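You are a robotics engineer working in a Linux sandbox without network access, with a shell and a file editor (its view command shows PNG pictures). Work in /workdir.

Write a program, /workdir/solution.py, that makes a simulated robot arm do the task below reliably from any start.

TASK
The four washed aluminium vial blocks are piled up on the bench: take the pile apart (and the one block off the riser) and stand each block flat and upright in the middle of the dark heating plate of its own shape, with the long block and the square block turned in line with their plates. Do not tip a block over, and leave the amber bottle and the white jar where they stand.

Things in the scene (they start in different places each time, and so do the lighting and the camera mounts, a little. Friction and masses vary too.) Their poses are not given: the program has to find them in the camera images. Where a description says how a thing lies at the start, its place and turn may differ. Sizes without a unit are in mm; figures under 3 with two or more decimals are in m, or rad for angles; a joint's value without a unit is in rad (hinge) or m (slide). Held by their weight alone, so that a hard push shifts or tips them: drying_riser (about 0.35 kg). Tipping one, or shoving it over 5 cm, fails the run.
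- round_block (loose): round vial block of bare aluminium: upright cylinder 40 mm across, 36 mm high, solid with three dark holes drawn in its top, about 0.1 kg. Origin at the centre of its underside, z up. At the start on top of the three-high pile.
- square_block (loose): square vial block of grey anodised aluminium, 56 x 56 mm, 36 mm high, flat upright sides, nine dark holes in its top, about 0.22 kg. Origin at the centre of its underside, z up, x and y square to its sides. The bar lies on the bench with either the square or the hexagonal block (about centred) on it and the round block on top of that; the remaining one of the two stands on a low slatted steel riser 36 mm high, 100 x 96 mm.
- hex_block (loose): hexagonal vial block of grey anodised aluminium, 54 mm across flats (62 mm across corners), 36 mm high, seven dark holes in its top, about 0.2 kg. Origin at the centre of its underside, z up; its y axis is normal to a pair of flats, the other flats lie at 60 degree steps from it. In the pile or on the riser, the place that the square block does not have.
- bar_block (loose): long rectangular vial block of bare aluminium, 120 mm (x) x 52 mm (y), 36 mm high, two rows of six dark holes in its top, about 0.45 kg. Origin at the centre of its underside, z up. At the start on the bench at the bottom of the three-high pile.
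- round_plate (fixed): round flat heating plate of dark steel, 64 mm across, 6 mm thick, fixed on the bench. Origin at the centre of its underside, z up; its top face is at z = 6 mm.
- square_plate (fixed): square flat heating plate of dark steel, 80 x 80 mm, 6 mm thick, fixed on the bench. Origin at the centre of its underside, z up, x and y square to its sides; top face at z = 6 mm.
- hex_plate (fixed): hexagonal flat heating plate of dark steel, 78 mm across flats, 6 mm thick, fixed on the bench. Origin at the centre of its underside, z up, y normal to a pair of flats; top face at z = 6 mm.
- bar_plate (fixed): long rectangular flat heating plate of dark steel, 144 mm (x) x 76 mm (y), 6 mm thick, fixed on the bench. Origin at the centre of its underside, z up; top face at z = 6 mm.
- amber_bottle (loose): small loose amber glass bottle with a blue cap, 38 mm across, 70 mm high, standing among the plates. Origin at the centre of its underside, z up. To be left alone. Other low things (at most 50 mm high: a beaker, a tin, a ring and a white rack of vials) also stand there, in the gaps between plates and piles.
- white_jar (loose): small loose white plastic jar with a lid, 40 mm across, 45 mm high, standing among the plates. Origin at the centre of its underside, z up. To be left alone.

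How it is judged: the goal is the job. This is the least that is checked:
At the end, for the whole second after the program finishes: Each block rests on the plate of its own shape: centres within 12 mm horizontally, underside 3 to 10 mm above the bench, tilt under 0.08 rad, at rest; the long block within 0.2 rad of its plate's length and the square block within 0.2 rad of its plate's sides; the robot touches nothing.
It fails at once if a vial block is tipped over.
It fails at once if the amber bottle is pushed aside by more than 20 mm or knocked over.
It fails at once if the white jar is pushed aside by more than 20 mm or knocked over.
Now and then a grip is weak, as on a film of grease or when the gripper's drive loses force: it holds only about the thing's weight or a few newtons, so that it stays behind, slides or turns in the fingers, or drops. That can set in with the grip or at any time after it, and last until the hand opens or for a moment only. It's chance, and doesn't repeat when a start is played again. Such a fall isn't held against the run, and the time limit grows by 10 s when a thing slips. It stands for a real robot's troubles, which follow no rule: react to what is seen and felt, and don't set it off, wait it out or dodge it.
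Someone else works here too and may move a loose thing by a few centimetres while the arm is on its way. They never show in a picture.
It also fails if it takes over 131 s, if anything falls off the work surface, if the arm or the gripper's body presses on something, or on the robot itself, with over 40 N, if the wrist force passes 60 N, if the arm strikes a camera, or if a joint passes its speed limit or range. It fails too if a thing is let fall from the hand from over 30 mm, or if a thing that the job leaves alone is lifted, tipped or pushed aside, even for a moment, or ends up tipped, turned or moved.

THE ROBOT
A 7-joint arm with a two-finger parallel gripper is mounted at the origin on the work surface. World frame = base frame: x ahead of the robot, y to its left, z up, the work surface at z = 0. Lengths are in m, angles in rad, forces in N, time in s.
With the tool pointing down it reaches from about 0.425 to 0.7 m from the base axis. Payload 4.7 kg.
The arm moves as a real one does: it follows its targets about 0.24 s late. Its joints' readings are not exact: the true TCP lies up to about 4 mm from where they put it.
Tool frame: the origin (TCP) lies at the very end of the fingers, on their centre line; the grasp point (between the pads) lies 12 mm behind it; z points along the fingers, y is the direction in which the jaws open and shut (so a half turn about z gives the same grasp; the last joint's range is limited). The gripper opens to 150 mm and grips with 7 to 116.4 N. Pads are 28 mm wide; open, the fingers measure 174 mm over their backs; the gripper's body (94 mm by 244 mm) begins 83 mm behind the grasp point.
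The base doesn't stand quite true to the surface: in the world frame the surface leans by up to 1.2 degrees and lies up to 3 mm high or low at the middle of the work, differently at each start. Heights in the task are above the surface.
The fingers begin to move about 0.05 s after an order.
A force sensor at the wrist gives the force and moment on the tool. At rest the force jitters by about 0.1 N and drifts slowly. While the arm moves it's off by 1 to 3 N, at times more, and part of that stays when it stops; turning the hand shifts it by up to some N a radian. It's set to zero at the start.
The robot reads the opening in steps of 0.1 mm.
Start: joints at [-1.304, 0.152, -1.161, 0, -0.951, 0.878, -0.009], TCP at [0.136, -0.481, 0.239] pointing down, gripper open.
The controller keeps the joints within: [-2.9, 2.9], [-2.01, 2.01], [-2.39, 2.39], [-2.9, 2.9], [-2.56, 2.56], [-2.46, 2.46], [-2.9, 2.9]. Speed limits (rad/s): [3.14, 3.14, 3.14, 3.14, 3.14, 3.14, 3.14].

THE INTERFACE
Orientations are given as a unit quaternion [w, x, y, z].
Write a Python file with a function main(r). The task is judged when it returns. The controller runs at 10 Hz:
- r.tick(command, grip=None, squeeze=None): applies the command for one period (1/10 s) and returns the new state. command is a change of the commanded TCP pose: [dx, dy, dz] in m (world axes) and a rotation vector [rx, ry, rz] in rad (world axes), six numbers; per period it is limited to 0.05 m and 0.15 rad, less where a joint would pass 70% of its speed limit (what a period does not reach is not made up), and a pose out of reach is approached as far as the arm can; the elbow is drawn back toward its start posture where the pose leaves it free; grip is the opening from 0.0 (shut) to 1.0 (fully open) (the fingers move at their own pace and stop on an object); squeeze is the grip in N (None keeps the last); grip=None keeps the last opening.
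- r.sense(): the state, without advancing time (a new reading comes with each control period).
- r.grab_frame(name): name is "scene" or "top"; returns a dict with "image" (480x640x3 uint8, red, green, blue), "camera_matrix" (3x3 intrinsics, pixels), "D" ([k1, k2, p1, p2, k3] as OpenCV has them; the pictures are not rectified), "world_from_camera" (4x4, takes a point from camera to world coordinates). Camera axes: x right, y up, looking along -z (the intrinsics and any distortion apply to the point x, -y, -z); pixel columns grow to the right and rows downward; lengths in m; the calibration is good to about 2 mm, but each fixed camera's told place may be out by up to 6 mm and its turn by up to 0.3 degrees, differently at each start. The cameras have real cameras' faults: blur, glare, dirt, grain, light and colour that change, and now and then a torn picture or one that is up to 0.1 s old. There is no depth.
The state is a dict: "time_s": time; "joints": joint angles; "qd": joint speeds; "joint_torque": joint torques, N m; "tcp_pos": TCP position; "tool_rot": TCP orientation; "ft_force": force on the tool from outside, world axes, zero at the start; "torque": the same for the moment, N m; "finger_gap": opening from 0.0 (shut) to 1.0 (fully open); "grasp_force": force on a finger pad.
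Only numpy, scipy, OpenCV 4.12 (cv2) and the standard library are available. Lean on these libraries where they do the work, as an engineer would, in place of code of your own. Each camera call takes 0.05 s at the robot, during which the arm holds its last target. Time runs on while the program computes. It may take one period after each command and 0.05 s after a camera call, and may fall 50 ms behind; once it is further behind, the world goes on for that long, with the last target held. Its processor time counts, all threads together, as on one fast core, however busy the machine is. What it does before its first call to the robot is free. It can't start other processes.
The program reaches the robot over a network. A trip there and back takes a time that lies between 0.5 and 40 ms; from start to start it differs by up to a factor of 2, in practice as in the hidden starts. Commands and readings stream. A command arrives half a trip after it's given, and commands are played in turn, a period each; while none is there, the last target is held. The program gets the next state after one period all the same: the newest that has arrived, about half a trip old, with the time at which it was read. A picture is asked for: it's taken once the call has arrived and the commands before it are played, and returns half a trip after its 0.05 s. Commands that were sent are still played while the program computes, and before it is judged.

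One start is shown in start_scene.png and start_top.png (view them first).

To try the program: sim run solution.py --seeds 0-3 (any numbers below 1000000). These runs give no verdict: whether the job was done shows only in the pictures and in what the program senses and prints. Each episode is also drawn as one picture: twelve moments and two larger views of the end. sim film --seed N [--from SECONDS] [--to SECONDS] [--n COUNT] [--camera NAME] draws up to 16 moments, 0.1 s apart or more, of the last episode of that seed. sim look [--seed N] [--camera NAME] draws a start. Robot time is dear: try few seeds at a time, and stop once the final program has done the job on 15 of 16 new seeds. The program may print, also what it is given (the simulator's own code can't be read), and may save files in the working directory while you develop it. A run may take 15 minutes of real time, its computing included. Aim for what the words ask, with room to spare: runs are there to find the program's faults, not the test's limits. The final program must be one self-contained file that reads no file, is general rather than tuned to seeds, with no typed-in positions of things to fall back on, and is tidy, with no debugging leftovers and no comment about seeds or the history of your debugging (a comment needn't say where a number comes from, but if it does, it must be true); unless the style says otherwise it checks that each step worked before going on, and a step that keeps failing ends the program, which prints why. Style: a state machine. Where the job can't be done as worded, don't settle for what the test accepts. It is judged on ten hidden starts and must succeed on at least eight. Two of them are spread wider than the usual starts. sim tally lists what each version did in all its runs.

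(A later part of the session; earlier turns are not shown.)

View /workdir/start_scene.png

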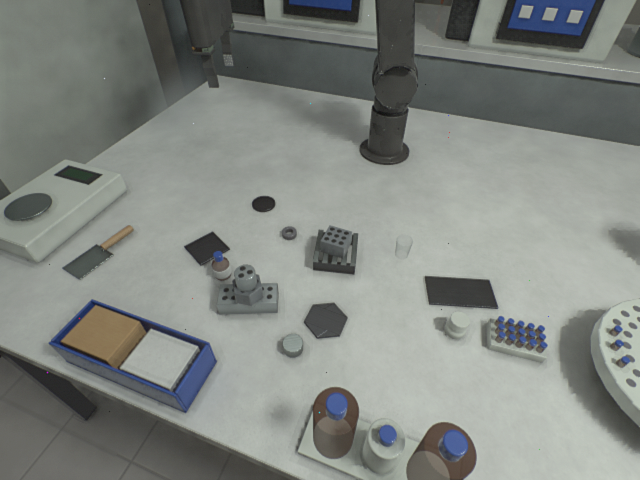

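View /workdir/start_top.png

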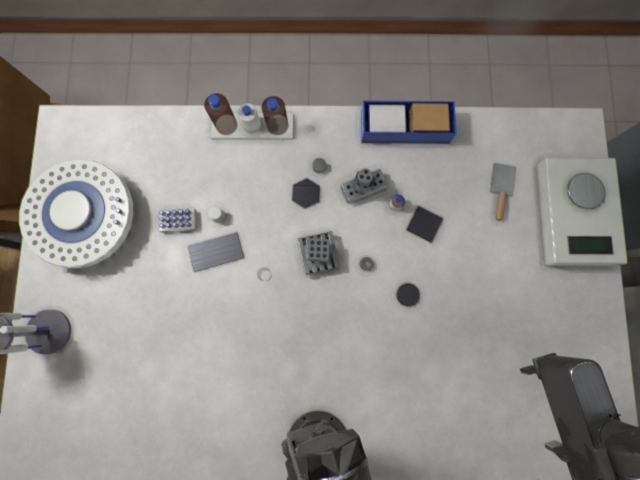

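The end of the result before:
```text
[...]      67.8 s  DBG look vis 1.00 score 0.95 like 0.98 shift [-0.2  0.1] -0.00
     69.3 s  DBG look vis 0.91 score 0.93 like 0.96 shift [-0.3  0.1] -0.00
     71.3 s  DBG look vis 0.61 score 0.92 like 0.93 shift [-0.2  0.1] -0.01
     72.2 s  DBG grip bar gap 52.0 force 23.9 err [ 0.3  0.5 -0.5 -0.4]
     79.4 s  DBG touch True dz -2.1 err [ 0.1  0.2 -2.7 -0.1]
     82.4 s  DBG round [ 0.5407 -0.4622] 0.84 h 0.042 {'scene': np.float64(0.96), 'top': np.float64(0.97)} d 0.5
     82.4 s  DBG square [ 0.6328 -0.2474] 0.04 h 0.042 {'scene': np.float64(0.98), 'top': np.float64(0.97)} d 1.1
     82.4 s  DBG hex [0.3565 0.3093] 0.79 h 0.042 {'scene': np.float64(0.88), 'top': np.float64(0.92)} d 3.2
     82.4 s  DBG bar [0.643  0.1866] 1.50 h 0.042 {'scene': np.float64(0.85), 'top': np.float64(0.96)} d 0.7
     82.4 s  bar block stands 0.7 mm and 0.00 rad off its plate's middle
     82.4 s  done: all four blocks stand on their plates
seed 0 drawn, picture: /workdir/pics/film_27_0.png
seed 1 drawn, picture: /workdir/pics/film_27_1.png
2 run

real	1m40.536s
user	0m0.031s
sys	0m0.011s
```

View /workdir/pics/film_27_1.png

```bash
cd /workdir; ls -la logs; rm logs/*; sim film --seed 0 --from 39 --to 40.3 --n 2 --camera scene
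```

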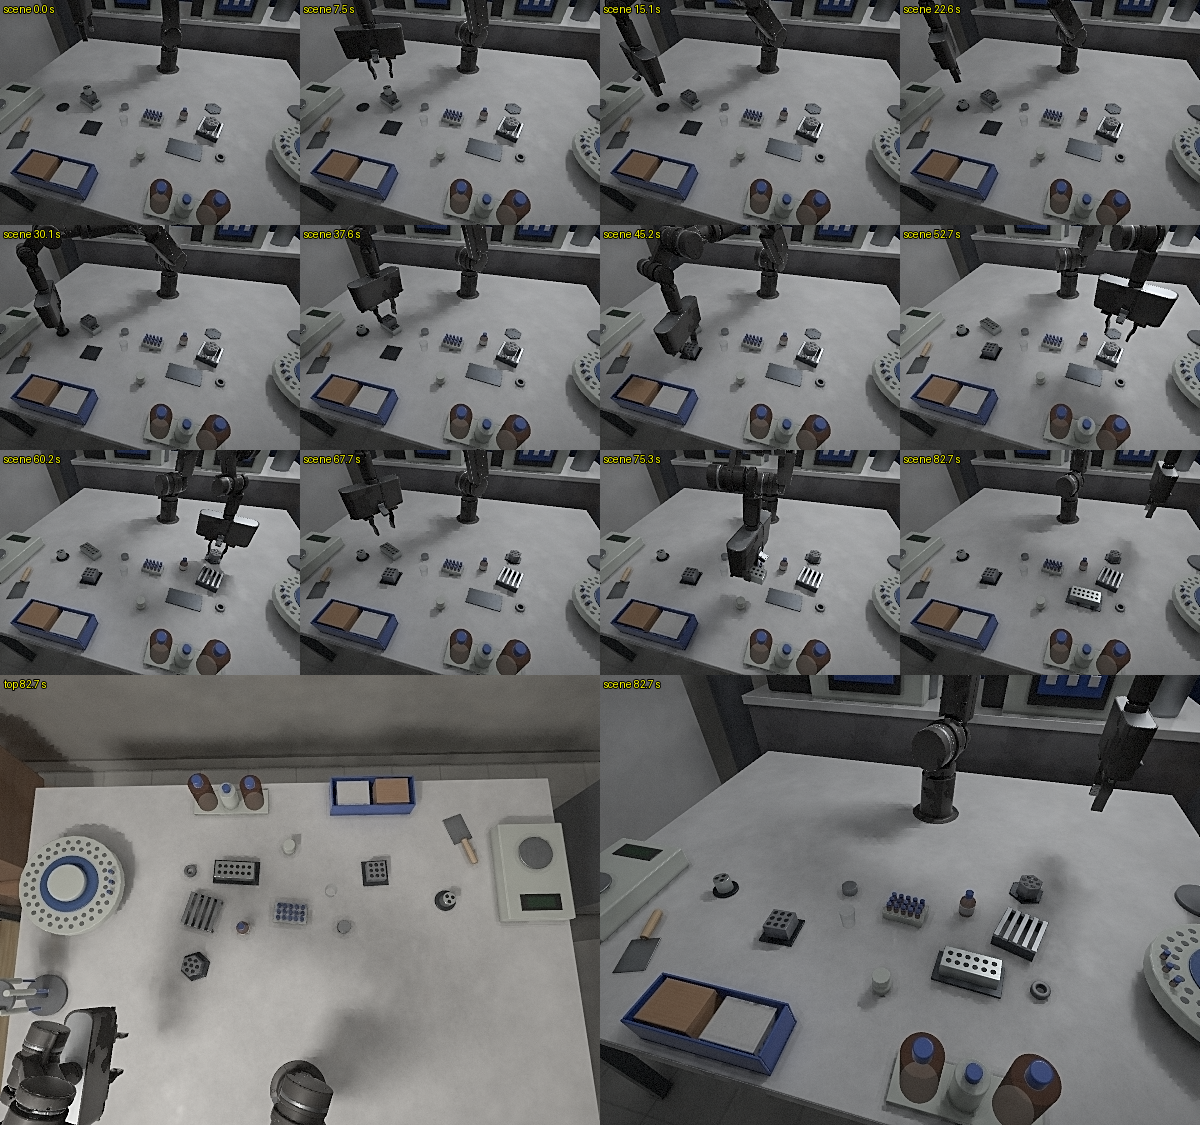

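```text
total 131080
drwxr-xr-x 2 agent agent     4096 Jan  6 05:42 .
drwxr-xr-x 6 agent agent     4096 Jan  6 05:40 ..
-rw-r--r-- 1 agent agent 67108864 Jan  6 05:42 40662092.pkl
-rw-r--r-- 1 agent agent 67108864 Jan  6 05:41 40662114.pkl
picture: /workdir/pics/part_0_0.png
```

View /workdir/pics/part_0_0.png

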